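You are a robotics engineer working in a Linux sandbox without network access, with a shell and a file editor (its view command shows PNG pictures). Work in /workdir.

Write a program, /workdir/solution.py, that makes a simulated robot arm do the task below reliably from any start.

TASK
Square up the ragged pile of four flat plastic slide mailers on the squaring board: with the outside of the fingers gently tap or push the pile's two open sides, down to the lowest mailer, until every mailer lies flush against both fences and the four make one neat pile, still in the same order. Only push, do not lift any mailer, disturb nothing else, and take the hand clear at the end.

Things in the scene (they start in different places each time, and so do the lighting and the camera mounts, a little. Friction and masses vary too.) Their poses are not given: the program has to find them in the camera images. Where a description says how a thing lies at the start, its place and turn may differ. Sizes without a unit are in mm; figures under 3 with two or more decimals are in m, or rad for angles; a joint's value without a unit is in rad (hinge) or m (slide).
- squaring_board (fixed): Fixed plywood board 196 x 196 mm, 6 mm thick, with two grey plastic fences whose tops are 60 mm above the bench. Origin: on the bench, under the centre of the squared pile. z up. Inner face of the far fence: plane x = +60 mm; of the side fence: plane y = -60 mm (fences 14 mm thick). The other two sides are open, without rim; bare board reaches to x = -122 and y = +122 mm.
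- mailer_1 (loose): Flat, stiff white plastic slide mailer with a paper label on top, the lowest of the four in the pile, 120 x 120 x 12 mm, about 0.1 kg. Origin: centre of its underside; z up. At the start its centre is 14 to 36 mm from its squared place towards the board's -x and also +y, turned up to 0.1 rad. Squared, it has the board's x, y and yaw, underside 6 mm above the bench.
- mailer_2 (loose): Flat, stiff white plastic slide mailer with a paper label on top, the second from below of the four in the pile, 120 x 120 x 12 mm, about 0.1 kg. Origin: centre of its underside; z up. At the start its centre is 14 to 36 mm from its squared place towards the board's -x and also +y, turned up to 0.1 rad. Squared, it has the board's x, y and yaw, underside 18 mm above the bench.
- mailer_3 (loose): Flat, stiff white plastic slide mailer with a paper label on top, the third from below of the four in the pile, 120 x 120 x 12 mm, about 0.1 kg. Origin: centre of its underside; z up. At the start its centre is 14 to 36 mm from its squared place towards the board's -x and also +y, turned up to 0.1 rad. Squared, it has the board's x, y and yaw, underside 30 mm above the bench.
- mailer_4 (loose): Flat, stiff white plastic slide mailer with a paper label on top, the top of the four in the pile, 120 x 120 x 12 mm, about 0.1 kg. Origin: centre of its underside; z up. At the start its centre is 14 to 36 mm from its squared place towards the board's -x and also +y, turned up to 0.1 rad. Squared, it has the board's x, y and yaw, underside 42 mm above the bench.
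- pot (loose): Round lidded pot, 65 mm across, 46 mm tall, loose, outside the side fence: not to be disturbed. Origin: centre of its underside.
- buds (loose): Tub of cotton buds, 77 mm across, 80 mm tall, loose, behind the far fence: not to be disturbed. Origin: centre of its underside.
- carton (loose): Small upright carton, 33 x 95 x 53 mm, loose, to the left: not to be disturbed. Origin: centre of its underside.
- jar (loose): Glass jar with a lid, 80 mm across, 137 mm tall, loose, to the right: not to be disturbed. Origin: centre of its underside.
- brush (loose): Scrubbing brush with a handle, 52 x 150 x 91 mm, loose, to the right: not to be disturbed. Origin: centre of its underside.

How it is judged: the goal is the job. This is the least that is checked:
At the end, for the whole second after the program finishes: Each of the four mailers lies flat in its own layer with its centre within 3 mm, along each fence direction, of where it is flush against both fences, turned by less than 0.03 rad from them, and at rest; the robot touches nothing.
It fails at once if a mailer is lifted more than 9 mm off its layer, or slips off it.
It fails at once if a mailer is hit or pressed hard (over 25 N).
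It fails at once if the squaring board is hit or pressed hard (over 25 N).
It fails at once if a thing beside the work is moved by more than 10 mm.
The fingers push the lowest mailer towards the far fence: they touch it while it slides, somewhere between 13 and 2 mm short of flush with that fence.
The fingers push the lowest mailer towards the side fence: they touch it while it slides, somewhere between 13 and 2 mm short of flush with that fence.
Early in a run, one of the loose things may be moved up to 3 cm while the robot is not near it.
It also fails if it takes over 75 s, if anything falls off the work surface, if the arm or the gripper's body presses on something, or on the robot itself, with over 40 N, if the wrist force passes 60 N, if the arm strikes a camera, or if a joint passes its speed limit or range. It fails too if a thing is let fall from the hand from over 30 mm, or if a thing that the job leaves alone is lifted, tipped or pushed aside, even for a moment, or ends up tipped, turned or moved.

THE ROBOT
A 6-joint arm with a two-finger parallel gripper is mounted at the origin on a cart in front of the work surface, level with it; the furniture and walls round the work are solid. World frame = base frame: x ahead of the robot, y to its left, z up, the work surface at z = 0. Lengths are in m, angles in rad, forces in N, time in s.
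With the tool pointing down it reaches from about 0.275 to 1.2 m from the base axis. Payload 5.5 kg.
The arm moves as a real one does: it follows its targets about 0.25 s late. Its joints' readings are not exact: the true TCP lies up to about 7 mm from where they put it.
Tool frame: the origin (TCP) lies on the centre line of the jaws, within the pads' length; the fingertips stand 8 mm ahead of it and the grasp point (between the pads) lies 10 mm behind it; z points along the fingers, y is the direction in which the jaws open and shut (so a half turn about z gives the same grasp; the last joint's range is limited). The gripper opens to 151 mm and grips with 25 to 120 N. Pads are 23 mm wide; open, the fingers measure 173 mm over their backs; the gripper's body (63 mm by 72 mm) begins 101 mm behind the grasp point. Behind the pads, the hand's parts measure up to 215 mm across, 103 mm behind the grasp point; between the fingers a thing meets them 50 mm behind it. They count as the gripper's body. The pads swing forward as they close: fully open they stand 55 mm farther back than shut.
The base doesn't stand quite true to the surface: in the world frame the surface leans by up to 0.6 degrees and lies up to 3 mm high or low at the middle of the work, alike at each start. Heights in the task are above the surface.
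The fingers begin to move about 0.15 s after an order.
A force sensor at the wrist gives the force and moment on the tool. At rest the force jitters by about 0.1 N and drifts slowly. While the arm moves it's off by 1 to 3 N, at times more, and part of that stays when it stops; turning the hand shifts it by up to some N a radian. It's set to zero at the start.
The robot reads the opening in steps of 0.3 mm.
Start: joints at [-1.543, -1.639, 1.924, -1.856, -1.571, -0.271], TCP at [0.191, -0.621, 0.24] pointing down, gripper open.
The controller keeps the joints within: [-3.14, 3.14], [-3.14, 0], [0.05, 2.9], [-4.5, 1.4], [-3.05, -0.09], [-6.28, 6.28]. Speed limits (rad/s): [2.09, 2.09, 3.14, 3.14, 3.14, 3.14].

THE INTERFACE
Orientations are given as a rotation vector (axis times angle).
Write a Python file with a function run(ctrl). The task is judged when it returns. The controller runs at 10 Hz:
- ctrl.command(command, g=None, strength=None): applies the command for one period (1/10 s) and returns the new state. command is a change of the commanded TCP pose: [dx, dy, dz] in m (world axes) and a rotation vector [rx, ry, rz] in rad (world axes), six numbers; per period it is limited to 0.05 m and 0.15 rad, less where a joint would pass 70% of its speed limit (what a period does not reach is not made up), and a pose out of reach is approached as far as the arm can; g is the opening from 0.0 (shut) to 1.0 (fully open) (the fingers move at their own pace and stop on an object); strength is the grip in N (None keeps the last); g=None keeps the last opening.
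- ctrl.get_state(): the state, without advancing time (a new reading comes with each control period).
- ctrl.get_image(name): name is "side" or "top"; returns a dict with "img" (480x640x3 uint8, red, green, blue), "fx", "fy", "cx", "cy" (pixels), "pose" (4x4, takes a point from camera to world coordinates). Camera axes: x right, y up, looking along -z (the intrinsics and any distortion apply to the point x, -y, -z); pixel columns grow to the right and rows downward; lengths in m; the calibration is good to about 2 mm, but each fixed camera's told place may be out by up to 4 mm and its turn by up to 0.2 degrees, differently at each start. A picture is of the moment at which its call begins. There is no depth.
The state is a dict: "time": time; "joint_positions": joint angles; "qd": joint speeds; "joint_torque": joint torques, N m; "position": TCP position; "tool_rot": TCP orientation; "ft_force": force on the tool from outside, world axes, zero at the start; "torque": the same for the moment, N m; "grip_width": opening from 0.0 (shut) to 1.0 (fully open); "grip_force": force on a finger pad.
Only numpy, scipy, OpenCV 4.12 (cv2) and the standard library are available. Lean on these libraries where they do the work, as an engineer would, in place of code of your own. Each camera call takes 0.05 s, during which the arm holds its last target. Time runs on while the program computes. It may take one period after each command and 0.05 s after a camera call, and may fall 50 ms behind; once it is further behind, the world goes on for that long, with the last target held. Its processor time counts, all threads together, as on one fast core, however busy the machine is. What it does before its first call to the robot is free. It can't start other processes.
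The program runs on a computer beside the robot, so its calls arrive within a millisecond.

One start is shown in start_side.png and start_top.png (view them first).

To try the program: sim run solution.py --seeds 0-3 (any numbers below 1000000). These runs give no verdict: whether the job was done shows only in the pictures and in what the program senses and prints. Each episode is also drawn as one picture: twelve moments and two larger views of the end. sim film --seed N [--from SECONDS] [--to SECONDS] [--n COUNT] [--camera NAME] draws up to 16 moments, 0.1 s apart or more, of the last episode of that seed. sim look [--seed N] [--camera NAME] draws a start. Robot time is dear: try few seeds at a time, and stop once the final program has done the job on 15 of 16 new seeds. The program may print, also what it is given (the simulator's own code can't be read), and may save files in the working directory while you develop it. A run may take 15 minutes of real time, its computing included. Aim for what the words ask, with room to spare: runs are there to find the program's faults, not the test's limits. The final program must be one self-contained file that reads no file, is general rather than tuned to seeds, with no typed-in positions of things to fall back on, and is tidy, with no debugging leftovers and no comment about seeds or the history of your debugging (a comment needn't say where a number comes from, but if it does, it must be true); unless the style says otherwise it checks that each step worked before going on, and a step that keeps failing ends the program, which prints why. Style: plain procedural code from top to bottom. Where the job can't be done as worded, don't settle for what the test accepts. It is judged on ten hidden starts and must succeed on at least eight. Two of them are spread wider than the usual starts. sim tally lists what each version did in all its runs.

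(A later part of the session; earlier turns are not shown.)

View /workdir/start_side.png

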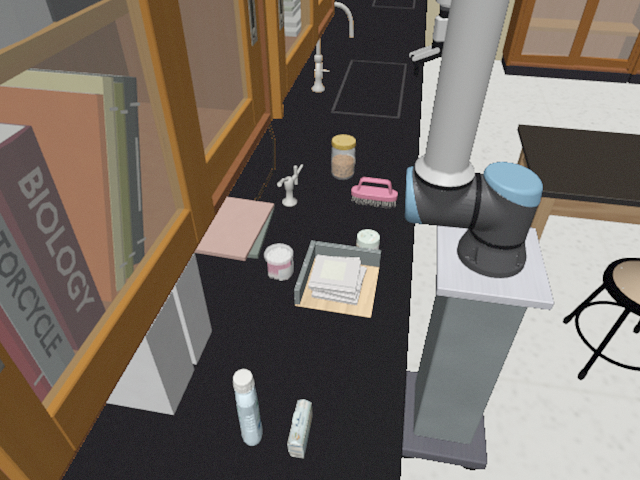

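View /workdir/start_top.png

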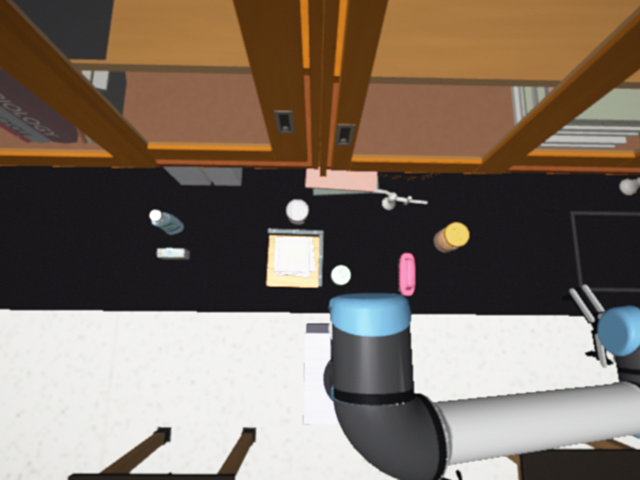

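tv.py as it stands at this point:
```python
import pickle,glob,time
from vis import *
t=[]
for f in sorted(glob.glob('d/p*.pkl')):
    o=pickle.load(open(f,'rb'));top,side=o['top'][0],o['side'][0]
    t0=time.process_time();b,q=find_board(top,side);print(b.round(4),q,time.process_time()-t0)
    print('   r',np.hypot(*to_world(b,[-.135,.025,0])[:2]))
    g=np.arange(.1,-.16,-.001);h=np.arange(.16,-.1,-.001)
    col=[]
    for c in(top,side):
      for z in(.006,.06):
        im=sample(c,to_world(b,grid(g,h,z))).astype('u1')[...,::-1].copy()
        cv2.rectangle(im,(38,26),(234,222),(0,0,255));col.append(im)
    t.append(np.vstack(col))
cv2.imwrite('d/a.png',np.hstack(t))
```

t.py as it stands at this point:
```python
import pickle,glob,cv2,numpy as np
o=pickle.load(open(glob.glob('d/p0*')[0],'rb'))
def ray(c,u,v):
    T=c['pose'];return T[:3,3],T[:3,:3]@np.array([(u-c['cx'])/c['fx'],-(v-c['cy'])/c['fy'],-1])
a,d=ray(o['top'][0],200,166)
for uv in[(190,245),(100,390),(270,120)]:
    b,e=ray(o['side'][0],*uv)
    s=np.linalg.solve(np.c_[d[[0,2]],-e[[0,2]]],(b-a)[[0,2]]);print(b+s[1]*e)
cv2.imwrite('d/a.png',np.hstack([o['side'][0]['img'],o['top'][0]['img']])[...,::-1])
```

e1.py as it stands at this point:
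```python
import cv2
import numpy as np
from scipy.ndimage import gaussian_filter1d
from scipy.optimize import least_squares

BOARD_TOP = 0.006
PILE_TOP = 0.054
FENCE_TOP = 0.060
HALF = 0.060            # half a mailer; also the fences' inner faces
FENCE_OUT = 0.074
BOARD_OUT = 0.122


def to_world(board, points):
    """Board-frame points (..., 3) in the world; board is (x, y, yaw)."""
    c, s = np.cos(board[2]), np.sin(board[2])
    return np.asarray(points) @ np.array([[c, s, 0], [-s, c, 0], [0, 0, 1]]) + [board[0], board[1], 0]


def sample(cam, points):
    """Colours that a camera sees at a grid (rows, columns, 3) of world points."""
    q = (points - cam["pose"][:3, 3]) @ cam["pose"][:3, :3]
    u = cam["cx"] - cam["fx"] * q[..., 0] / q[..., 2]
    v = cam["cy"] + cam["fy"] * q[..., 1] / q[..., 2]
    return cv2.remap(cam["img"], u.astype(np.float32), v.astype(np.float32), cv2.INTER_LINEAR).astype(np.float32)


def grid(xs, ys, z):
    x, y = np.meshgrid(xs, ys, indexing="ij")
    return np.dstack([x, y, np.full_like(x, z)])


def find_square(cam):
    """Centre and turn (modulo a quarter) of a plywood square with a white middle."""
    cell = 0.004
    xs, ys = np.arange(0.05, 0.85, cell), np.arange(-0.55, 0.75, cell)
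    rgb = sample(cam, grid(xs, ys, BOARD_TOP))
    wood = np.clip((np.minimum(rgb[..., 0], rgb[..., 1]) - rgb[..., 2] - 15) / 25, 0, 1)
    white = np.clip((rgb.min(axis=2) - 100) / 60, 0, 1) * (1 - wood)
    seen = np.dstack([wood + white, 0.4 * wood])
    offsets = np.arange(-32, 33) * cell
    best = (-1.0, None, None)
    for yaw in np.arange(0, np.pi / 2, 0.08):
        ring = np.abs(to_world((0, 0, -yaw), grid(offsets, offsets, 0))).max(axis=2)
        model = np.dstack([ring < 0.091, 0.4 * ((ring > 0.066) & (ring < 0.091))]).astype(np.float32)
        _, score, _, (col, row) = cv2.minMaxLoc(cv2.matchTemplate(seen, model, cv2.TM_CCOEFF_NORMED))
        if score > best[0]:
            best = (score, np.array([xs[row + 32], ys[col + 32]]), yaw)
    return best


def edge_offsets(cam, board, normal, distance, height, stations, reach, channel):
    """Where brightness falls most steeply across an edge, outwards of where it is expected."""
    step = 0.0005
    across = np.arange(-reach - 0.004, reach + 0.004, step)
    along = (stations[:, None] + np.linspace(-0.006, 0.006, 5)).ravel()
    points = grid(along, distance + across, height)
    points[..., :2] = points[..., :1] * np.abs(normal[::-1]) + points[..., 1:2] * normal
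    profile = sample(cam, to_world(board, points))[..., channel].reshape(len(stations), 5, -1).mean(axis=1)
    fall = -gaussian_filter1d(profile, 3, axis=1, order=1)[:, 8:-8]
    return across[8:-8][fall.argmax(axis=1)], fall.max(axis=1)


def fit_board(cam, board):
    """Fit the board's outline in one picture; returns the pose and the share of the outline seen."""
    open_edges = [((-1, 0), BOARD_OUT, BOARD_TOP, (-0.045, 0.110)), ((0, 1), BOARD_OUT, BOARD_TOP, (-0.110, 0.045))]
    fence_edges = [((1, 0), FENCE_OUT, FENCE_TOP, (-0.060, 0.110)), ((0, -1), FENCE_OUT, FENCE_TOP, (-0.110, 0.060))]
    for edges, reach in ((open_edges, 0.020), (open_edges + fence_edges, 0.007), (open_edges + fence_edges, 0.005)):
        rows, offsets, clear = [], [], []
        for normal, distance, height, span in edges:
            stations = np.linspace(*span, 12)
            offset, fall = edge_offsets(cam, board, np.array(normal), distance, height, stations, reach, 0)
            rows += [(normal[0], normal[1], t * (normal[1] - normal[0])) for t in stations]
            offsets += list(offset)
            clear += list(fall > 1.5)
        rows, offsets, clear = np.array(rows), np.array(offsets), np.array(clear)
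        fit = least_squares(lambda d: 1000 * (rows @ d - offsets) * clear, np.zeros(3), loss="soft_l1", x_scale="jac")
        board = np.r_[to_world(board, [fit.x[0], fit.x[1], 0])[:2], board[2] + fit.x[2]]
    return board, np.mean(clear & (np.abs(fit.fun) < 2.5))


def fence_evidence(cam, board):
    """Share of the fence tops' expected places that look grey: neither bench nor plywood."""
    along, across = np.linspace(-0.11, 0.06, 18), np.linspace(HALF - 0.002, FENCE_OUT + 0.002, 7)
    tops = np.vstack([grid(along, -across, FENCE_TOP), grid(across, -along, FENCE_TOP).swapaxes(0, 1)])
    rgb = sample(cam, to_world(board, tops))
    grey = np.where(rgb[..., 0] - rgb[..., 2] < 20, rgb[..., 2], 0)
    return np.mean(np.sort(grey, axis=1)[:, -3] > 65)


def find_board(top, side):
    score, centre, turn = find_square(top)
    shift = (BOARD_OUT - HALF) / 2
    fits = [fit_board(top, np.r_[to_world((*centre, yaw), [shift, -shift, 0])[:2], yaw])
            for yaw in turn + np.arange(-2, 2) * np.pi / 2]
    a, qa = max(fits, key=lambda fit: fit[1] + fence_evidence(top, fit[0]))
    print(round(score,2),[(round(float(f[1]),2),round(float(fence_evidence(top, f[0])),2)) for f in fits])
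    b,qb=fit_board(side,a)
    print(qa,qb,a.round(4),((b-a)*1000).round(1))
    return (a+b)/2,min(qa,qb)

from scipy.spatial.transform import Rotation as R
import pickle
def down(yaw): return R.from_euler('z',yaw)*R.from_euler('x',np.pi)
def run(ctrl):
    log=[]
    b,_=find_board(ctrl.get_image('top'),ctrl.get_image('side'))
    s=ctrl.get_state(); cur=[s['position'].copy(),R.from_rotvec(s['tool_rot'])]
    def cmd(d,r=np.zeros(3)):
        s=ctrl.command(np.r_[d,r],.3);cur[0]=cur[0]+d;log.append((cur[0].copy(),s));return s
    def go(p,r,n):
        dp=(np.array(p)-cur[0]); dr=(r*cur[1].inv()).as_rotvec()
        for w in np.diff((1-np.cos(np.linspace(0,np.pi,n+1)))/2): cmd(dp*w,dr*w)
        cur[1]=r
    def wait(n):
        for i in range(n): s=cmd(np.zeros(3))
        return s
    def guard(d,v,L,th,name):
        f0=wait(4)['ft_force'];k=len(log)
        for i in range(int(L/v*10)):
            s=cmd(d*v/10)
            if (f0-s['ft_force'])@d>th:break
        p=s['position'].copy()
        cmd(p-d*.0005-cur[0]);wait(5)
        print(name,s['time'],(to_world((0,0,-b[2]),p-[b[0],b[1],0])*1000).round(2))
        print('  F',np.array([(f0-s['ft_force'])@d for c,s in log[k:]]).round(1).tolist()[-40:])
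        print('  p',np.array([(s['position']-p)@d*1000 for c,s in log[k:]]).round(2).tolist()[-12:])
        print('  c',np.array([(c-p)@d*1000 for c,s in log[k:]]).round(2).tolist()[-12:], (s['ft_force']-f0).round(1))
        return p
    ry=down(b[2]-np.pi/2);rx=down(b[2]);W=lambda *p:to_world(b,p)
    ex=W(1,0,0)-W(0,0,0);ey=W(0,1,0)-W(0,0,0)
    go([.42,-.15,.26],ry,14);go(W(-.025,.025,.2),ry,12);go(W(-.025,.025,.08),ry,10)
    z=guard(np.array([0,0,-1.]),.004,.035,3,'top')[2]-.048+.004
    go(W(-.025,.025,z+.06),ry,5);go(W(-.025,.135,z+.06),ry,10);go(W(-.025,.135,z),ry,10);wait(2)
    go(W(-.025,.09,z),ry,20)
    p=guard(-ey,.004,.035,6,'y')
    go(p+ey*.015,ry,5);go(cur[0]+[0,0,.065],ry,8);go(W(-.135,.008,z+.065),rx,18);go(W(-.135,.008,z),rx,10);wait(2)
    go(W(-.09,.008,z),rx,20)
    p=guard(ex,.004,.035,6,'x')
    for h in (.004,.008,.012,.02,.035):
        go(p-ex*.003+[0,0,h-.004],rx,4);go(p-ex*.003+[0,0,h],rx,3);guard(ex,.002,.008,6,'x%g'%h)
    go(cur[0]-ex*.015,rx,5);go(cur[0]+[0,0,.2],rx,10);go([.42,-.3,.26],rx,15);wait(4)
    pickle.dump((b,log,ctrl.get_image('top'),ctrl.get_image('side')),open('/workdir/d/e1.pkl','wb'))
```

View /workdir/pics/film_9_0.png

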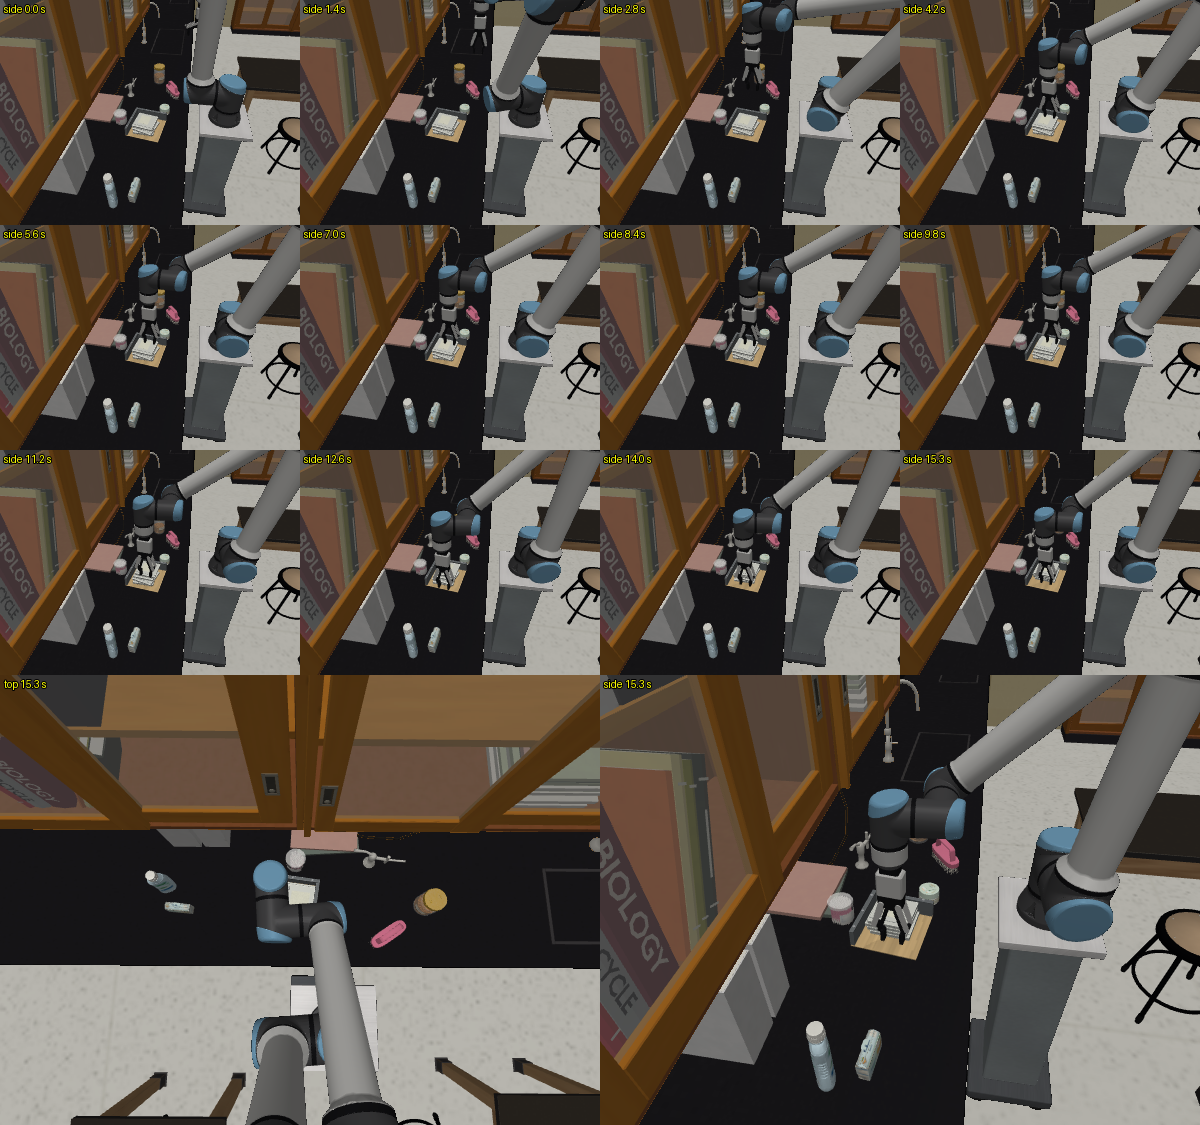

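```bash
cd /workdir; sed -i 's/go(\[.42,-.15,.26\],ry,14);go(W(-.025,.025,.2),ry,12);/go([.42,-.15,.26],ry,22);go(W(-.025,.025,.2),ry,16);print(wait(6)["position"]-cur[0]);/; s/go(\[.42,-.3,.26\],rx,15)/go([.42,-.3,.26],rx,22)/' e1.py; sim run e1.py --seeds 0
python3 -c "
import pickle,numpy as np
b,log,t,s=pickle.load(open('d/e1.pkl','rb'))
for c,s in log[:130:2]: print(round(s['time'],2),(c*1000).round(1),((s['position']-c)*1000).round(2),s['ft_force'].round(1))
"
```

```text
seed 0: ran (62.68 s, 0.28 s of it while the program computed)
  peaks (forces smoothed over 0.04 s; joint_speed as a share of its limit): {'wrist_N': 13.4, 'joint_speed': 0.45}
  printed:
    0.86 [(1.0, 0.5), (1.0, 1.0), (0.98, 0.53), (0.96, 0.06)]
    1.0 0.9375 [ 0.4808  0.1348 -0.1389] [-5.7 12.8  0.8]
    [-4.61315943e-05 -2.95212993e-04  4.25252179e-05]
    top 11.275 [-24.96  25.    60.59]
      F [-0.2, -0.2, -0.0, -0.0, -0.0, 0.3, -0.0, -0.1, -0.0, -0.2, 0.3, 0.2, 0.2, 0.4, 0.2, 0.2, -0.0, 0.3, 0.1, 0.2, 0.3, 0.3, 0.3, 0.3, 0.3, 0.3, 0.3, 0.5, 0.4, 0.4, 0.2, -0.1, -0.2, 4.1, 7.2, 1.1, -0.2, -0.1, -0.1, -0.2]
      p [-1.96, -1.55, -1.17, -0.77, -0.36, 0.0, 0.07, -0.05, -0.12, -0.3, -0.4, -0.44]
      c [-1.01, -0.61, -0.21, 0.19, 0.59, 0.99, -0.5, -0.5, -0.5, -0.5, -0.5, -0.5] [-1.9 -0.4  4.1]
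    y 23.175 [-24.83  66.88  16.78]
      F [1.8, 1.8, 2.2, 2.1, 1.8, 1.8, 1.9, 1.8, 1.9, 1.8, 1.7, 1.9, 1.9, 1.8, 2.9, 3.8, 4.2, 4.4, 4.1, 4.3, 3.8, 3.9, 3.7, 3.7, 3.7, 4.0, 3.7, 3.6, 3.1, 3.3, 3.8, 3.4, 5.1, 9.7, 12.0, 7.0, 1.8, -0.6, -1.7, -1.7]
      p [-1.66, -1.26, -0.86, -0.45, -0.11, 0.0, 0.04, -0.12, -0.22, -0.28, -0.36, -0.42]
      c [-0.32, 0.08, 0.48, 0.88, 1.28, 1.68, -0.5, -0.5, -0.5, -0.5, -0.5, -0.5] [ 2.5  9.4 -1.4]
    x 36.475 [-67.79   8.02  16.2 ]
      F [1.0, 1.5, 1.9, 1.8, 1.7, 1.7, 1.6, 1.7, 2.0, 1.9, 2.2, 2.0, 1.8, 1.9, 2.0, 2.0, 1.8, 2.1, 1.9, 1.7, 1.8, 2.2, 1.9, 2.4, 1.8, 1.8, 1.9, 2.5, 2.7, 2.7, 2.6, 2.5, 6.0, 8.2, 9.2, 3.0, 0.2, -0.6, -0.9, -0.9]
      p [-1.43, -1.04, -0.64, -0.24, -0.05, 0.0, 0.02, -0.1, -0.19, -0.24, -0.33, -0.43]
      c [-0.21, 0.19, 0.59, 0.99, 1.39, 1.79, -0.5, -0.5, -0.5, -0.5, -0.5, -0.5] [-8.1  1.4  4.1]
    x0.004 40.175 [-67.77   8.01  19.98]
      F [-0.1, -0.2, -0.3, -0.3, -0.1, -0.3, -0.1, -0.3, -0.2, 0.1, -0.0, 0.1, 0.2, -0.1, -0.0, 0.1, 1.2, 3.2, 5.3, 6.5, 6.7, 3.2, 0.7, -0.1, 0.1, 0.0]
      p [-0.52, -0.3, -0.16, -0.12, -0.09, 0.0, -0.03, -0.14, -0.22, -0.3, -0.39, -0.47]
      c [-0.03, 0.17, 0.37, 0.57, 0.77, 0.97, -0.5, -0.5, -0.5, -0.5, -0.5, -0.5] [-6.4  1.5  5.1]
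    x0.008 44.275 [-66.83   7.92  24.06]
      F [-0.1, 0.1, -0.2, -0.1, -0.1, -0.1, 0.1, -0.2, -0.3, -0.2, 0.0, -0.2, -0.3, -0.1, 0.0, 0.0, 0.1, 0.0, 0.2, 2.2, 3.2, 3.3, 3.9, 6.9, 8.8, 3.6, 0.4, 0.1, 0.4, 0.2]
      p [-0.65, -0.55, -0.43, -0.23, -0.08, 0.0, 0.0, -0.08, -0.18, -0.3, -0.41, -0.45]
      c [-0.16, 0.04, 0.24, 0.44, 0.64, 0.84, -0.5, -0.5, -0.5, -0.5, -0.5, -0.5] [-7.  -0.6  6.8]
    x0.012 48.375 [-66.85   8.01  28.06]
      F [0.0, 0.0, -0.0, 0.0, 0.2, 0.0, 0.2, 0.2, 0.0, 0.0, 0.2, -0.0, 0.2, 0.1, 0.2, 0.1, 0.0, 0.2, -0.1, -0.1, -0.0, 1.4, 4.1, 7.3, 8.4, 3.6, 0.3, -0.1, 0.0, -0.1]
      p [-0.59, -0.41, -0.24, -0.1, -0.03, 0.0, 0.05, -0.06, -0.17, -0.3, -0.41, -0.46]
      c [-0.14, 0.06, 0.26, 0.46, 0.66, 0.86, -0.5, -0.5, -0.5, -0.5, -0.5, -0.5] [-7.3  0.6  8. ]
    x0.02 52.475 [-66.82   8.02  36.1 ]
      F [0.1, 0.1, -0.0, 0.3, 0.1, 0.3, 0.2, 0.6, 0.3, 0.2, 0.5, 0.4, 0.2, 0.3, 0.2, 0.4, 0.2, 0.4, 0.4, 0.5, 0.4, 1.8, 5.0, 8.3, 9.5, 4.0, 0.5, 0.3, 0.4, 0.4]
      p [-0.64, -0.47, -0.25, -0.12, -0.06, 0.0, 0.04, -0.07, -0.16, -0.32, -0.41, -0.47]
      c [-0.17, 0.03, 0.23, 0.43, 0.63, 0.83, -0.5, -0.5, -0.5, -0.5, -0.5, -0.5] [-8.4  0.4  8.3]
    x0.035 56.575 [-66.85   8.03  51.08]
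      F [-0.1, -0.0, 0.1, 0.0, 0.1, 0.0, 0.1, 0.4, 0.4, 0.3, 0.3, 0.2, 0.1, 0.0, 0.1, 0.2, 0.2, 0.4, 0.1, 0.2, 0.2, 1.9, 4.7, 7.2, 9.0, 4.4, 0.9, 0.3, 0.3, 0.2]
      p [-0.62, -0.44, -0.24, -0.12, -0.05, 0.0, 0.05, -0.09, -0.17, -0.31, -0.39, -0.45]
      c [-0.15, 0.05, 0.25, 0.45, 0.65, 0.85, -0.5, -0.5, -0.5, -0.5, -0.5, -0.5] [-7.2  0.5  7. ]
seed 0 drawn, picture: /workdir/pics/film_10_0.png
1 run
0.47 [ 192.5 -618.8  240.1] [-1.1  -2.32 -0.09] [ 0.  -0.3 -0.2]
0.68 [ 201.7 -599.9  240.9] [ -8.34 -17.12  -0.76] [-1.3 -0.4  0.1]
0.88 [ 219.3 -563.7  242.5] [-17.55 -36.45  -1.5 ] [-0.8 -1.1 -0.7]
1.07 [ 243.9 -513.   244.6] [-25.76 -54.34  -1.97] [-0.7  0.5 -0. ]
1.27 [ 273.5 -452.   247.2] [-31.78 -68.2   -2.21] [-1.3 -0.6 -0. ]
1.48 [ 305.7 -385.6  250. ] [-34.96 -76.63  -2.35] [-0.1  0.1  0.4]
1.68 [ 337.9 -319.2  252.8] [-35.26 -78.95  -2.46] [-0.4 -0.9 -0.2]
1.88 [ 367.5 -258.2  255.4] [-32.89 -74.9   -2.51] [ 0.8 -0.1 -0.1]
2.08 [ 392.1 -207.5  257.6] [-28.22 -64.76  -2.4 ] [ 0.   0.2 -0.5]
2.27 [ 409.7 -171.3  259.1] [-21.5  -49.33  -1.94] [1.2 1.3 0.7]
2.48 [ 418.8 -152.4  259.9] [-13.03 -29.77  -1.19] [-0.3  1.1 -0.3]
2.67 [ 420.4 -146.9  259.4] [ -4.68 -13.09   0.18] [ 0.6  0.8 -0.5]
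2.88 [ 423.1 -123.1  254.9] [ -3.4  -24.02   3.98] [ 0.3 -1.2 -0. ]
3.08 [428.1 -79.  246.7] [ -4.85 -45.     8.33] [0.3 0.2 0.8]
3.27 [434.7 -21.5 235.9] [ -5.98 -62.6   11.74] [ 0.4 -0.9  1. ]
3.48 [441.9  40.8 224.1] [ -6.11 -71.6   13.42] [-0.1  0.1 -0.9]
3.67 [448.5  98.4 213.3] [ -5.49 -70.    13.13] [-1.3 -0.8 -0.2]
3.88 [453.5 142.5 205.1] [ -4.33 -57.74  10.86] [1.2 1.2 0.3]
4.08 [456.3 166.3 200.6] [ -2.74 -36.48   6.88] [0.9 0.1 0.7]
4.28 [456.6 169.4 200. ] [ -0.87 -12.59   2.38] [0.6 0.5 0.2]
4.47 [456.6 169.4 200. ] [-0.23 -3.01  0.56] [ 0.4  0.6 -0.6]
4.67 [456.6 169.4 200. ] [-0.07 -0.67  0.12] [-0.2 -0.2 -0.2]
4.88 [456.6 169.4 197.1] [ 0.02 -0.15  2.89] [-0.1 -0.3  0. ]
5.08 [456.6 169.4 175.3] [ 0.21 -0.03 19.86] [ 0.1 -0.7  0. ]
5.28 [456.6 169.4 140. ] [ 4.900e-01 -1.000e-02  3.623e+01] [ 0.1 -1.   0.3]
5.47 [456.6 169.4 104.7] [ 0.77  0.   40.44] [-0.2 -0.   0.3]
5.67 [456.6 169.4  82.9] [ 0.64 -0.03 29.58] [ 0.8 -0.1  0.2]
5.88 [456.6 169.4  80. ] [ 0.17 -0.02 10.44] [ 0.5 -0.5 -0.3]
6.08 [456.6 169.4  80. ] [-0.03 -0.01  2.46] [ 0.   0.6 -0.3]
6.28 [456.6 169.4  79.6] [-0.03 -0.01  0.92] [ 0.   0.1 -0.3]
6.47 [456.6 169.4  78.8] [-0.03 -0.    0.91] [ 0.1  0.3 -0. ]
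6.67 [456.6 169.4  78. ] [-0.01  0.01  0.94] [0.1 0.2 0.1]
6.88 [456.6 169.4  77.2] [-0.01 -0.01  0.94] [-0.   0.3 -0. ]
7.08 [456.6 169.4  76.4] [-0.02  0.    0.94] [-0.1  0.3 -0.1]
7.28 [456.6 169.4  75.6] [-0.01  0.    0.94] [ 0.1  0.4 -0.3]
7.47 [456.6 169.4  74.8] [-0.   -0.    0.95] [ 0.2  0.2 -0.4]
7.67 [456.6 169.4  74. ] [-0.01  0.    0.95] [ 0.2  0.3 -0.3]
7.88 [456.6 169.4  73.2] [-0.02 -0.01  0.95] [ 0.5  0.5 -0.1]
8.07 [456.6 169.4  72.4] [-0.01 -0.    0.95] [ 0.5  0.5 -0.2]
8.28 [456.6 169.4  71.6] [-0.01 -0.01  0.95] [ 0.4  0.2 -0. ]
8.47 [456.6 169.4  70.8] [-0.    0.    0.96] [ 0.  -0.   0.3]
8.68 [456.6 169.4  70. ] [-0.03  0.01  0.93] [ 0.1 -0.1 -0.1]
8.88 [456.6 169.4  69.2] [ 0.01 -0.    0.97] [ 0.1  0.  -0.2]
9.07 [456.6 169.4  68.4] [-0.01 -0.    0.95] [-0.1 -0.3  0.2]
9.28 [456.6 169.4  67.6] [-0.    0.01  0.96] [-0.1 -0.   0.4]
9.47 [456.6 169.4  66.8] [-0.02 -0.01  0.95] [ 0.1 -0.2  0.2]
9.68 [456.6 169.4  66. ] [-0.02 -0.    0.95] [ 0.  -0.5  0.3]
9.88 [456.6 169.4  65.2] [-0.02 -0.    0.94] [-0.  -0.3  0.1]
10.07 [456.6 169.4  64.4] [0.   0.   0.96] [-0.2 -0.2  0.3]
10.28 [456.6 169.4  63.6] [0.   0.   0.96] [-0.  -0.5  0.2]
10.47 [456.6 169.4  62.8] [0.01 0.01 0.96] [ 0.3 -0.2  0.3]
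10.68 [456.6 169.4  62. ] [-0.02  0.01  0.95] [ 0.2 -0.2  0.5]
10.88 [456.6 169.4  61.2] [-0.02  0.01  0.94] [-0.  -0.1  0.4]
11.07 [456.6 169.4  60.4] [ 0.   -0.    0.97] [-0.   0.1 -0.1]
11.28 [456.6 169.4  59.6] [ 0.04 -0.    0.99] [-2.  -0.2  4.1]
11.47 [456.6 169.4  61.1] [ 0.23  0.   -0.45] [-0.1  0.   1. ]
11.68 [456.6 169.4  61.1] [-0.01  0.01 -0.2 ] [-0.3 -0.2 -0.1]
11.88 [456.6 169.4  61.1] [-0.02  0.   -0.06] [-0.2 -0.1 -0.2]
12.07 [456.6 169.4  66.4] [-0.08 -0.02 -4.81] [ 0.1  0.2 -0.7]
12.28 [456.6 169.4  75.1] [-0.02 -0.01 -8.78] [-0.4  0.8 -0.5]
12.47 [457.  172.   76.6] [-0.27 -2.57 -3.77] [-0.3  0.2  0.3]
12.68 [459.7 191.8  76.6] [ -2.39 -17.91  -0.92] [-0.3 -0.9 -0.4]
12.88 [464.2 223.9  76.6] [ -4.36 -32.97  -0.15] [-0.5 -0.6  0. ]
13.07 [468.7 255.9  76.6] [ -4.64 -37.19   0.13] [1.1 0.2 0.1]
13.28 [471.4 275.7  76.6] [ -3.27 -27.48   0.19] [-0.5  0.8 -1.3]
```

```bash
cd /workdir; cat > solution.py <<'E'
"""Square up a pile of four slide mailers against the two fences of a squaring board.

The cameras locate the board and the pile, and a light touch on the pile gives the height.
Each open side is then pushed with the outer edges of the two finger pads. The pads are shorter
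than the pile is tall, so a side takes two strokes: the upper two mailers, then the lower two.
A stroke ends when the wrist feels the fence, and both strokes must end at the same place.
"""
import cv2
import numpy as np
from scipy.ndimage import gaussian_filter1d
from scipy.optimize import least_squares
from scipy.spatial.transform import Rotation

# Board frame (m).
BOARD_TOP = 0.006
PILE_TOP = 0.054
FENCE_TOP = 0.060
HALF = 0.060                # half a mailer, and the fences' inner faces
FENCE_OUT = 0.074
BOARD_OUT = 0.122
RAGGED = 0.025              # typical offset of a mailer from its squared place
OUTWARD = {"x": np.array([-1.0, 0, 0]), "y": np.array([0, 1.0, 0])}    # normals of the open sides

# Hand.
OPENING = 0.3               # two pads well apart keep a pushed mailer square
LEAN = 0.06                 # tips lead, so the wider links above the pads stay off the pile
PAD_EDGE = 0.012            # from the TCP to the pads' pushing edge
TIP = 0.010                 # from the TCP to the fingertips
UPPER_STROKE = 0.034        # fingertip heights above the bench
LOWER_STROKE = 0.010
OVER_FENCES = 0.080
PARK = np.array([0.42, -0.20, 0.26])    # above the clutter, and out of the cameras' way

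# Motion.
PERIOD = 0.1
TRAVEL_SPEED = 0.40         # peak speeds, m/s and rad/s
HOP_SPEED = 0.18
PUSH_SPEED = 0.045
TURN_SPEED = 1.4
SEARCH_SPEED = 0.004        # steady speeds towards a contact
SEAT_SPEED = 0.003
SIGHT_ERROR = 0.016         # allowance for camera and arm errors together
TOUCH_FORCE = 3.0
SEAT_FORCE = 7.0
BUMP_FORCE = 12.0

# Checks.
TRIES = 3
STOPS_AGREE = 0.0012
LOOKS_SQUARE = 0.003
LAST_ROUND_START = 56.0     # s; a later round of pushes would not end in time


# ---------------------------------------------------------------- vision

def to_world(board, points):
    """Board-frame points (..., 3) in the world; board is (x, y, yaw)."""
    c, s = np.cos(board[2]), np.sin(board[2])
    return np.asarray(points) @ np.array([[c, s, 0], [-s, c, 0], [0, 0, 1]]) + [board[0], board[1], 0]


def grid(xs, ys, z):
    x, y = np.meshgrid(xs, ys, indexing="ij")
    return np.dstack([x, y, np.full_like(x, z)])


def sample(cam, points):
    """Colours that a camera sees at a grid of world points."""
    q = (points - cam["pose"][:3, 3]) @ cam["pose"][:3, :3]
    u = cam["cx"] - cam["fx"] * q[..., 0] / q[..., 2]
    v = cam["cy"] + cam["fy"] * q[..., 1] / q[..., 2]
    return cv2.remap(cam["img"], u.astype(np.float32), v.astype(np.float32), cv2.INTER_LINEAR).astype(np.float32)


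def profiles(cam, board, normal, stations, distances, height):
    """Colours on lines across an edge of the board or pile, one line for each station along it."""
    points = grid((stations[:, None] + np.linspace(-0.006, 0.006, 5)).ravel(), distances, height)
    normal = np.asarray(normal[:2])
    points[..., :2] = points[..., :1] * np.abs(normal[::-1]) + points[..., 1:2] * normal
    return sample(cam, to_world(board, points)).reshape(len(stations), 5, -1, 3).mean(axis=1)


def find_square(cam):
    """Centre and turn (modulo a quarter) of the best match to a plywood square with a white middle."""
    cell, radius, half_side = 0.004, 32, (BOARD_OUT + HALF) / 2
    xs, ys = np.arange(0.05, 0.85, cell), np.arange(-0.55, 0.75, cell)
    rgb = sample(cam, grid(xs, ys, BOARD_TOP))
    wood = np.clip((rgb[..., :2].min(axis=2) - rgb[..., 2] - 15) / 25, 0, 1)
    white = np.clip((rgb.min(axis=2) - 100) / 60, 0, 1) * (1 - wood)
    seen = np.dstack([wood + white, 0.4 * wood])
    offsets = np.arange(-radius, radius + 1) * cell
    matches = []
    for turn in np.arange(0, np.pi / 2, 0.08):
        ring = np.abs(to_world((0, 0, -turn), grid(offsets, offsets, 0))).max(axis=2)
        inside = ring < half_side
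        model = np.dstack([inside, 0.4 * (inside & (ring > 1.1 * HALF))]).astype(np.float32)
        _, score, _, (col, row) = cv2.minMaxLoc(cv2.matchTemplate(seen, model, cv2.TM_CCOEFF_NORMED))
        matches.append((score, xs[row + radius], ys[col + radius], turn))
    return max(matches)[1:]


def fit_board(cam, board):
    """Fit the board's outline in one picture; returns the pose and the share of the outline seen."""
    rims = [((-1, 0), BOARD_OUT, BOARD_TOP, (-0.045, 0.110)), ((0, 1), BOARD_OUT, BOARD_TOP, (-0.110, 0.045))]
    fences = [((1, 0), FENCE_OUT, FENCE_TOP, (-0.060, 0.110)), ((0, -1), FENCE_OUT, FENCE_TOP, (-0.110, 0.060))]
    for edges, reach in ((rims, 0.020), (rims + fences, 0.007), (rims + fences, 0.005)):
        across = np.arange(-reach, reach, 0.0005)
        rows, offsets, clear = [], [], []
        for normal, distance, height, span in edges:
            stations = np.linspace(*span, 12)
            red = profiles(cam, board, normal, stations, distance + across, height)[..., 0]
            fall = -gaussian_filter1d(red, 3, axis=1, order=1)
            rows += [(*normal, t * (normal[1] - normal[0])) for t in stations]
            offsets += list(across[fall.argmax(axis=1)])
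            clear += list(fall.max(axis=1) > 1.5)
        rows, offsets, clear = np.array(rows), np.array(offsets), np.array(clear)
        fit = least_squares(lambda d: 1000 * (rows @ d - offsets) * clear, np.zeros(3), loss="soft_l1", x_scale="jac")
        board = np.r_[to_world(board, [*fit.x[:2], 0])[:2], board[2] + fit.x[2]]
    return board, np.mean(clear & (np.abs(fit.fun) < 2.5))


def fences_seen(cam, board):
    """Share of the fence tops' expected places that look grey: neither dark bench nor plywood."""
    along, across = np.linspace(-0.11, 0.06, 18), np.linspace(HALF + 0.002, FENCE_OUT - 0.002, 5)
    rgb = np.vstack([profiles(cam, board, (0, -1), along, across, FENCE_TOP),
                     profiles(cam, board, (1, 0), -along, across, FENCE_TOP)])
    return np.mean(((rgb[..., 0] - rgb[..., 2] < 25) & (rgb[..., 2] > 55)).sum(axis=1) >= 2)


def find_board(ctrl):
    """The board's pose from both cameras, and from the top camera alone."""
    shift = (BOARD_OUT - HALF) / 2
    for _ in range(TRIES):
        top, side = ctrl.get_image("top"), ctrl.get_image("side")
        x, y, turn = find_square(top)
        fits = [fit_board(top, np.r_[to_world((x, y, yaw), [shift, -shift, 0])[:2], yaw])
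                for yaw in turn + np.arange(-2, 2) * np.pi / 2]
        in_top, top_share = max(fits, key=lambda fit: fit[1] + fences_seen(top, fit[0]))
        in_side, side_share = fit_board(side, in_top)
        if top_share > 0.7 and fences_seen(top, in_top) > 0.7:
            side_agrees = side_share > 0.6 and abs(in_side[2] - in_top[2]) < 0.03
            return ((in_top + in_side) / 2 if side_agrees else in_top), in_top
    raise RuntimeError("the squaring board was not found")


def pile_overhang(cam, board):
    """How far the pile's outline stands out of the squared outline, on each open side."""
    board, share = fit_board(cam, board)
    if share < 0.6:
        raise RuntimeError("the board is hidden from the top camera")
    distances = np.arange(0.030, 0.140, 0.0005)
    overhang = {}
    for side, normal in OUTWARD.items():
        face = to_world(board, normal * HALF)
        face_visible = (cam["pose"][:3, 3] - face) @ to_world((0, 0, board[2]), normal) > 0
        stations = np.linspace(-0.045, 0.045, 7)
        blue = profiles(cam, board, normal, stations, distances, BOARD_TOP if face_visible else PILE_TOP)[..., 2]
        rim = profiles(cam, board, normal, stations, np.array([BOARD_OUT - 0.010]), BOARD_TOP)[..., 2]
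        white = blue > (np.median(blue[:, distances < 0.050]) + np.percentile(rim, 25)) / 2
        overhang[side] = distances[white.any(axis=0)].max(initial=0) - HALF
    return overhang


# ---------------------------------------------------------------- motion

def step(arm, position, rotation):
    """Command a pose for one period."""
    turn = (rotation * arm["rotation"].inv()).as_rotvec()
    arm["state"] = arm["ctrl"].command(np.r_[position - arm["position"], turn], OPENING)
    arm["position"], arm["rotation"] = position, rotation
    return arm["state"]


def hold(arm, periods):
    for _ in range(periods):
        step(arm, arm["position"], arm["rotation"])


def move(arm, goal, speed, rotation=None):
    """Move smoothly in a straight line and see that the arm follows without a bump."""
    start, start_rotation, rest = arm["position"], arm["rotation"], arm["state"]["ft_force"]
    turn = np.zeros(3) if rotation is None else (rotation * start_rotation.inv()).as_rotvec()
    duration = np.pi / 2 * max(np.linalg.norm(goal - start) / speed, np.linalg.norm(turn) / TURN_SPEED)
    periods = max(int(np.ceil(duration / PERIOD)), 3)
    for k in range(1, periods + 15):
        share = (1 - np.cos(np.pi * min(k / periods, 1))) / 2
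        state = step(arm, start + share * (goal - start), Rotation.from_rotvec(share * turn) * start_rotation)
        if np.linalg.norm(state["ft_force"] - rest) > BUMP_FORCE:
            back = (start - goal) / max(np.linalg.norm(start - goal), 0.004)
            step(arm, state["position"] + 0.004 * back, arm["rotation"])
            hold(arm, 4)
            raise RuntimeError("the hand bumped into something")
        if k >= periods and np.linalg.norm(state["position"] - goal) < 0.003:
            return
    raise RuntimeError("the arm did not reach its target")


def creep(arm, direction, speed, distance, rest, force):
    """Advance until the force differs from rest by so much, ease off, and return the place of contact."""
    for _ in range(int(distance / (speed * PERIOD))):
        state = step(arm, arm["position"] + direction * speed * PERIOD, arm["rotation"])
        if np.linalg.norm(state["ft_force"] - rest) > force:
            step(arm, state["position"] - 0.002 * direction, arm["rotation"])
            hold(arm, 2)
            return state["position"]
    return None


# ---------------------------------------------------------------- the job

def hand_rotation(board, side):
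    """Fingers down and side by side, their edges facing that side of the pile."""
    heading = board[2] + np.arctan2(-OUTWARD[side][1], -OUTWARD[side][0])
    return Rotation.from_euler("ZXY", [heading, np.pi, LEAN])


def hand_position(work, side, out, height):
    """TCP position with the pads' edge at a distance from the squared pile's side, tips at a height."""
    other = "x" if side == "y" else "y"
    along = 0.006 if other in work["stops"] else RAGGED
    across = HALF + PAD_EDGE + out
    point = OUTWARD[side] * across + OUTWARD[other] * (along + work["stops"].get(other, 0))
    return to_world(work["board"], point + [0, 0, height + work["tcp_lift"]])


def touch_pile_top(arm, board):
    """Touch the top mailer; returns the TCP's z for fingertips level with the bench."""
    above = to_world(board, [-RAGGED, RAGGED, PILE_TOP + TIP + 0.012])
    move(arm, np.r_[above[:2], 0.20], TRAVEL_SPEED)
    move(arm, above, HOP_SPEED)
    for _ in range(TRIES):
        hold(arm, 4)
        contact = creep(arm, np.array([0, 0, -1.0]), SEARCH_SPEED, 0.026, arm["state"]["ft_force"], TOUCH_FORCE)
        if contact is not None and contact[2] < above[2] - 0.001:
            return contact[2] - PILE_TOP
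        move(arm, above, HOP_SPEED)
    raise RuntimeError("the top of the pile was not felt where it should be")


def stroke(arm, work, side, height, start, expected, doubt):
    """Push one side at one height until the fence is felt; returns where that was, or None."""
    inward = to_world((0, 0, work["board"][2]), -OUTWARD[side])
    move(arm, hand_position(work, side, start, height), HOP_SPEED)
    hold(arm, 1)
    rest = arm["state"]["ft_force"]
    move(arm, hand_position(work, side, expected + doubt, height), PUSH_SPEED)
    speed = SEARCH_SPEED if doubt == SIGHT_ERROR else SEAT_SPEED
    contact = creep(arm, inward, speed, 2 * doubt + 0.004, rest, SEAT_FORCE)
    stop = None if contact is None else (hand_position(work, side, 0, height) - contact) @ inward
    move(arm, hand_position(work, side, start, height), HOP_SPEED)
    return stop


def push_side(arm, work, side, overhang):
    """Push all four mailers against one fence, and note where the hand stopped."""
    if side in work["stops"]:
        expected, doubt = work["stops"][side], 0.003
    else:
        expected, doubt = 0.0, SIGHT_ERROR
    start = expected + overhang + doubt + 0.006
    move(arm, np.r_[arm["position"][:2], OVER_FENCES + work["tcp_lift"]], HOP_SPEED)
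    move(arm, hand_position(work, side, start, OVER_FENCES), TRAVEL_SPEED / 2, hand_rotation(work["board"], side))
    for _ in range(TRIES):
        upper = stroke(arm, work, side, UPPER_STROKE, start, expected, doubt)
        if upper is None:
            raise RuntimeError(f"no fence was felt behind the pile's {side} side")
        expected, doubt = upper, 0.003
        lower = stroke(arm, work, side, LOWER_STROKE, start, expected, doubt)
        if lower is not None and abs(upper - lower) < STOPS_AGREE:
            work["stops"][side] = lower
            return
    raise RuntimeError(f"the upper and lower mailers do not stop at the same place on the {side} side")


def park(arm):
    move(arm, np.r_[arm["position"][:2], 0.20], TRAVEL_SPEED)
    move(arm, PARK, TRAVEL_SPEED)


def square_pile(arm):
    ctrl = arm["ctrl"]
    board, board_in_top = find_board(ctrl)
    move(arm, PARK, TRAVEL_SPEED, hand_rotation(board, "y"))
    overhang = pile_overhang(ctrl.get_image("top"), board_in_top)
    work = {"board": board, "tcp_lift": touch_pile_top(arm, board), "stops": {}}

    push_side(arm, work, "y", max(overhang["y"], RAGGED) + 0.005)
    push_side(arm, work, "x", max(overhang["x"], RAGGED) + 0.010)
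    # Sliding along the side fence can work a mailer away from it again.
    push_side(arm, work, "y", 0.010)

    while True:
        park(arm)
        overhang = pile_overhang(ctrl.get_image("top"), board_in_top)
        ragged = [side for side in OUTWARD if overhang[side] > LOOKS_SQUARE]
        if not ragged:
            return
        if arm["state"]["time"] > LAST_ROUND_START:
            raise RuntimeError(f"the pile still looks ragged on its {' and '.join(ragged)} side")
        side = max(ragged, key=overhang.get)
        move(arm, hand_position(work, side, 0, 0.20), TRAVEL_SPEED)
        push_side(arm, work, side, overhang[side] + 0.010)


def run(ctrl):
    state = ctrl.get_state()
    arm = {"ctrl": ctrl, "state": state, "position": state["position"],
           "rotation": Rotation.from_rotvec(state["tool_rot"])}
    try:
        square_pile(arm)
        print("The pile is squared.")
    except RuntimeError as error:
        print(f"Stopped: {error}.")
        if arm["position"][2] < 0.20:
            move(arm, np.r_[arm["position"][:2], 0.20], HOP_SPEED)
E
cat > wrap.txt <<'E'

import pickle,time as _t
_log=[];_imgs=[];_rec={}
_step,_stroke,_po,_fb,_tp,_run=step,stroke,pile_overhang,find_board,touch_pile_top,run
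def step(arm,p,r):
    s=_step(arm,p,r);_log.append((p,s));return s
def stroke(arm,work,side,height,start,expected,doubt):
    k=len(_log);r=_stroke(arm,work,side,height,start,expected,doubt)
    F=np.array([s['ft_force'] for p,s in _log[k:]]);n=np.linalg.norm(F-F[3],axis=1);i=n.argmax()
    print('%s h%d start %.0f stop %s t %.1f slide %.1f peak %.1f q3 %.2f'%(side,height*1000,start*1000,None if r is None else round(r*1000,2),arm['state']['time'],n[:max(i-6,1)].max(),n.max(),max(s['joint_positions'][2] for p,s in _log[k:])))
    _rec.setdefault('strokes',[]).append((side,height,r,k,len(_log)));_imgs.append(('stroke',arm['ctrl'].get_image('side')));return r
def pile_overhang(cam,b):
    r=_po(cam,b);print('overhang',{k:round(float(v)*1000,1) for k,v in r.items()});_imgs.append(('top',cam));return r
def find_board(ctrl):
    _imgs.append(('top0',ctrl.get_image('top')));_imgs.append(('side0',ctrl.get_image('side')))
    r=_fb(ctrl);print('board',r[0].round(4),'top-avg',((r[1]-r[0])*1000).round(1));_rec['board']=r;return r
def touch_pile_top(arm,b):
    r=_tp(arm,b);print('lift %.1f t %.1f'%(r*1000,arm['state']['time']));_rec['lift']=r;return r
def run(ctrl):
    _run(ctrl)
    _imgs.append(('end',ctrl.get_image('side')))
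    pickle.dump((_rec,_log,_imgs),open('/workdir/d/r%d.pkl'%(_t.time_ns()//1000),'wb'))
E
cat > tv.py <<'E'
import pickle,glob,time
from solution import *
class C:
    def __init__(s,o):s.o=o
    def get_image(s,n):return s.o[n][0]
for f in sorted(glob.glob('d/p*.pkl')):
    o=pickle.load(open(f,'rb'));b,t=find_board(C(o));print(b.round(4),t.round(4),fences_seen(o['top'][0],t),pile_overhang(o['top'][0],t))
b,l,t,s=pickle.load(open('d/e1.pkl','rb'));print(pile_overhang(t,b))
print(hand_rotation([0,0,0],'y').as_matrix().round(2),hand_rotation([0,0,0],'x').as_matrix().round(2))
E
python3 tv.py
```

```text
[ 0.4778  0.1412 -0.1388] [ 0.4807  0.1348 -0.1384] 1.0 {'x': np.float64(0.029000000000000054), 'y': np.float64(0.03700000000000006)}
[0.4655 0.2191 0.6544] [0.4645 0.22   0.6556] 1.0 {'x': np.float64(0.029500000000000054), 'y': np.float64(0.03400000000000006)}
[0.4565 0.0411 0.3431] [0.4566 0.0397 0.3454] 1.0 {'x': np.float64(0.03500000000000006), 'y': np.float64(0.03400000000000006)}
[ 0.4681  0.1771 -0.0729] [ 0.4673  0.1706 -0.0716] 1.0 {'x': np.float64(0.03300000000000006), 'y': np.float64(0.03400000000000006)}
[0.3841 0.3269 0.0914] [0.3841 0.324  0.09  ] 1.0 {'x': np.float64(0.04000000000000006), 'y': np.float64(0.041000000000000064)}
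[ 0.3857  0.2546 -0.083 ] [ 0.3834  0.2543 -0.0854] 1.0 {'x': np.float64(0.02550000000000005), 'y': np.float64(0.03600000000000006)}
{'x': np.float64(-0.0069999999999999785), 'y': np.float64(0.0020000000000000295)}
[[ 0.   -1.   -0.  ]
 [-1.   -0.   -0.06]
 [ 0.06  0.   -1.  ]] [[ 1.    0.    0.06]
 [ 0.   -1.   -0.  ]
 [ 0.06  0.   -1.  ]]
```

```bash
cd /workdir; cat > t.py <<'E'
import pickle
from solution import *
b,l,t,s=pickle.load(open('d/e1.pkl','rb'))
g=np.arange(.1,-.16,-.0005);h=np.arange(.16,-.1,-.0005);rows=[]
for c in(t,s):
    bb=fit_board(c,b)[0];col=[]
    for z in(.006,.054):
        im=sample(c,to_world(bb,grid(g,h,z))).astype('u1')[...,::-1].copy()
        cv2.rectangle(im,(200,80),(440,320),(0,0,255));col.append(im)
    rows.append(np.hstack(col))
cv2.imwrite('d/a.png',np.vstack(rows))
bb=fit_board(t,b)[0]
print(profiles(t,bb,(-1,0),np.array([0.]),np.arange(.04,.075,.002),.006)[0].round())
E
python3 t.py
```

View /workdir/d/a.png

```text
[[252. 252. 250.]
 [252. 252. 250.]
 [253. 253. 251.]
 [252. 252. 250.]
 [249. 250. 247.]
 [238. 238. 233.]
 [220. 221. 214.]
 [199. 197. 188.]
 [186. 179. 166.]
 [200. 183. 158.]
 [216. 192. 153.]
 [233. 207. 154.]
 [242. 218. 157.]
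 [246. 226. 160.]
 [247. 229. 164.]
 [248. 230. 165.]
 [249. 231. 167.]
 [249. 232. 169.]]
```

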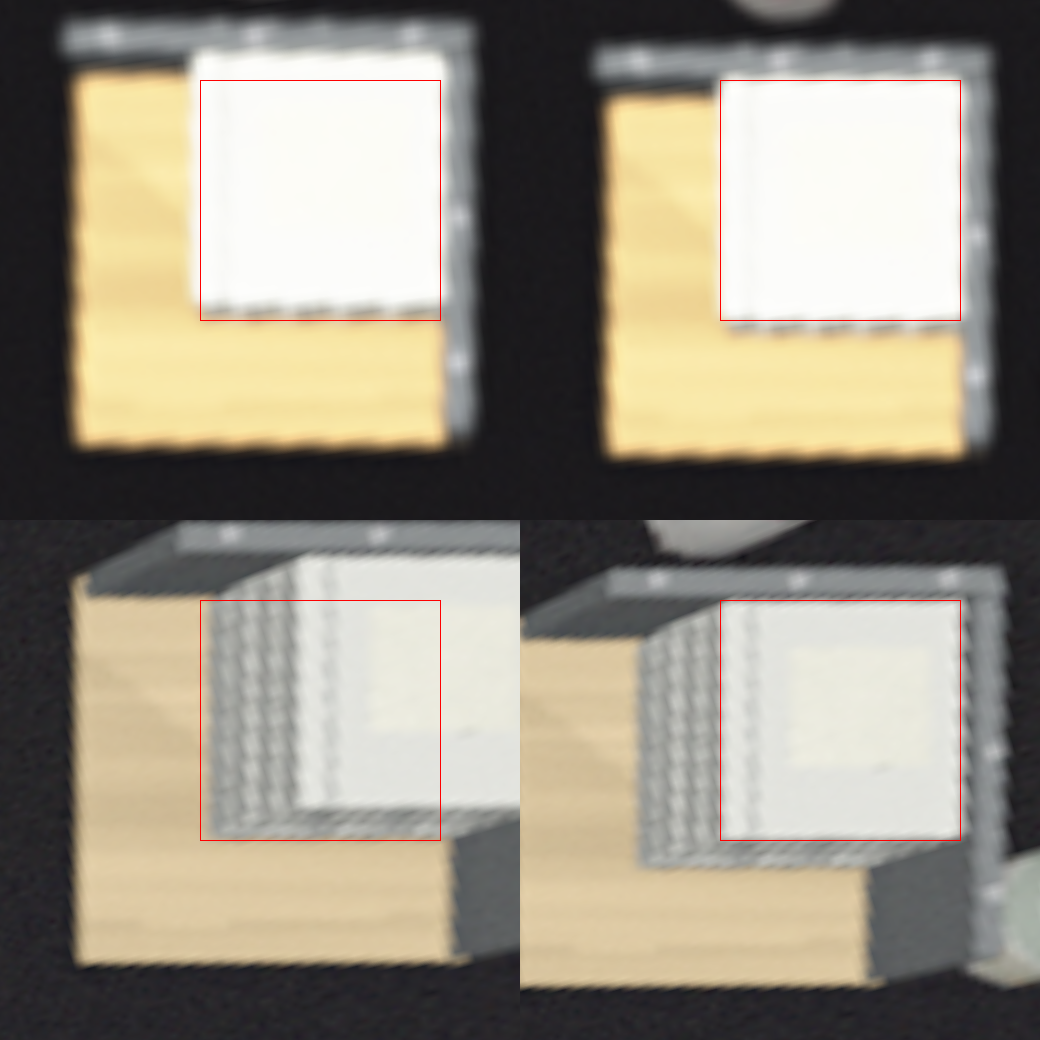

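```bash
cd /workdir; python3 - <<'E'
s=open('solution.py').read()
s=s.replace('''        face = to_world(board, normal * HALF)
        face_visible = (cam["pose"][:3, 3] - face) @ to_world((0, 0, board[2]), normal) > 0
        stations = np.linspace(-0.045, 0.045, 7)
''','').replace('BOARD_TOP if face_visible else PILE_TOP','PILE_TOP')
s=s.replace('''    distances = np.arange(0.030, 0.140, 0.0005)
''','''    stations, distances = np.linspace(-0.045, 0.045, 7), np.arange(0.030, 0.140, 0.0005)
''').replace('max(overhang["x"], RAGGED) + 0.010','max(overhang["x"], RAGGED) + 0.005').replace("LOOKS_SQUARE = 0.003","LOOKS_SQUARE = 0.004")
open('solution.py','w').write(s)
E
cat > end.py <<'E'
import pickle,glob,sys
from solution import *
g=np.arange(.085,-.125,-.0005);h=np.arange(.135,-.085,-.0005);t=[]
for f in sorted(glob.glob('d/r*.pkl'))[-int(sys.argv[1]):]:
    rec,log,imgs=pickle.load(open(f,'rb'));c=imgs[-1][1]
    bb=fit_board(c,rec['board'][0])[0]
    im=sample(c,to_world(bb,grid(g,h,.054))).astype('u1')[...,::-1].copy()
    for p in((150,50),(390,50),(150,290),(390,290)):cv2.drawMarker(im,p,(0,0,255),markerSize=12)
    t.append(im)
while len(t)%4:t.append(t[0]*0)
cv2.imwrite('d/a.png',np.vstack([np.hstack(t[i:i+4]) for i in range(0,len(t),4)]))
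E
python3 tv.py; cat solution.py wrap.txt > dev.py; sim run dev.py --seeds 1-2; python3 end.py 2
```

View /workdir/d/a.png

```text
[ 0.4778  0.1412 -0.1388] [ 0.4807  0.1348 -0.1384] 1.0 {'x': np.float64(0.03500000000000006), 'y': np.float64(0.03700000000000006)}
[0.4655 0.2191 0.6544] [0.4645 0.22   0.6556] 1.0 {'x': np.float64(0.03550000000000006), 'y': np.float64(0.03350000000000006)}
[0.4565 0.0411 0.3431] [0.4566 0.0397 0.3454] 1.0 {'x': np.float64(0.03850000000000006), 'y': np.float64(0.03650000000000006)}
[ 0.4681  0.1771 -0.0729] [ 0.4673  0.1706 -0.0716] 1.0 {'x': np.float64(0.03950000000000006), 'y': np.float64(0.03400000000000006)}
[0.3841 0.3269 0.0914] [0.3841 0.324  0.09  ] 1.0 {'x': np.float64(0.04400000000000007), 'y': np.float64(0.041000000000000064)}
[ 0.3857  0.2546 -0.083 ] [ 0.3834  0.2543 -0.0854] 1.0 {'x': np.float64(0.028500000000000053), 'y': np.float64(0.03600000000000006)}
{'x': np.float64(0.0005000000000000282), 'y': np.float64(0.0020000000000000295)}
[[ 0.   -1.   -0.  ]
 [-1.   -0.   -0.06]
 [ 0.06  0.   -1.  ]] [[ 1.    0.    0.06]
 [ 0.   -1.   -0.  ]
 [ 0.06  0.   -1.  ]]
seed 1: ran (71.77 s, 0.52 s of it while the program computed)
  peaks (forces smoothed over 0.04 s; joint_speed as a share of its limit): {'wrist_N': 15.15, 'joint_speed': 0.57}
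  printed:
    board [0.4656 0.2191 0.6548] top-avg [-1.1  0.9  0.7]
    overhang {'x': 35.5, 'y': 33.5}
    lift 6.6 t 11.3
    y h34 start 61 stop -5.82 t 22.8 slide 2.6 peak 10.0 q3 2.44
    y h10 start 61 stop -5.81 t 28.6 slide 7.1 peak 9.9 q3 2.47
    x h34 start 63 stop -2.77 t 40.5 slide 1.9 peak 14.0 q3 2.61
    x h10 start 63 stop 1.01 t 44.9 slide 5.6 peak 7.4 q3 2.64
    x h34 start 63 stop -2.84 t 50.4 slide 1.9 peak 16.2 q3 2.64
    x h10 start 63 stop -2.77 t 55.9 slide 6.7 peak 10.3 q3 2.64
    y h34 start 13 stop -5.78 t 62.9 slide 1.4 peak 9.6 q3 2.41
    y h10 start 13 stop -5.86 t 66.8 slide 1.3 peak 8.4 q3 2.43
    overhang {'x': -1.0, 'y': 0.0}
    The pile is squared.
seed 2: ran (62.25 s, 0.3 s of it while the program computed)
  peaks (forces smoothed over 0.04 s; joint_speed as a share of its limit): {'wrist_N': 15.43, 'joint_speed': 0.49}
  printed:
    board [ 0.4681  0.1771 -0.0732] top-avg [-0.8 -6.5  1.9]
    overhang {'x': 39.5, 'y': 34.0}
    lift 6.7 t 11.2
    y h34 start 61 stop -7.95 t 23.2 slide 2.3 peak 10.6 q3 2.36
    y h10 start 61 stop -7.81 t 29.1 slide 4.7 peak 8.8 q3 2.39
    x h34 start 67 stop -0.74 t 40.8 slide 2.2 peak 14.7 q3 2.61
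    x h10 start 67 stop -0.71 t 46.4 slide 5.9 peak 9.6 q3 2.65
    y h34 start 11 stop -7.85 t 53.5 slide 2.3 peak 7.5 q3 2.34
    y h10 start 11 stop -7.88 t 57.3 slide 1.2 peak 7.7 q3 2.36
    overhang {'x': 0.0, 'y': 2.0}
    The pile is squared.
seed 1 drawn, picture: /workdir/pics/film_12_1.png
seed 2 drawn, picture: /workdir/pics/film_12_2.png
2 run
```

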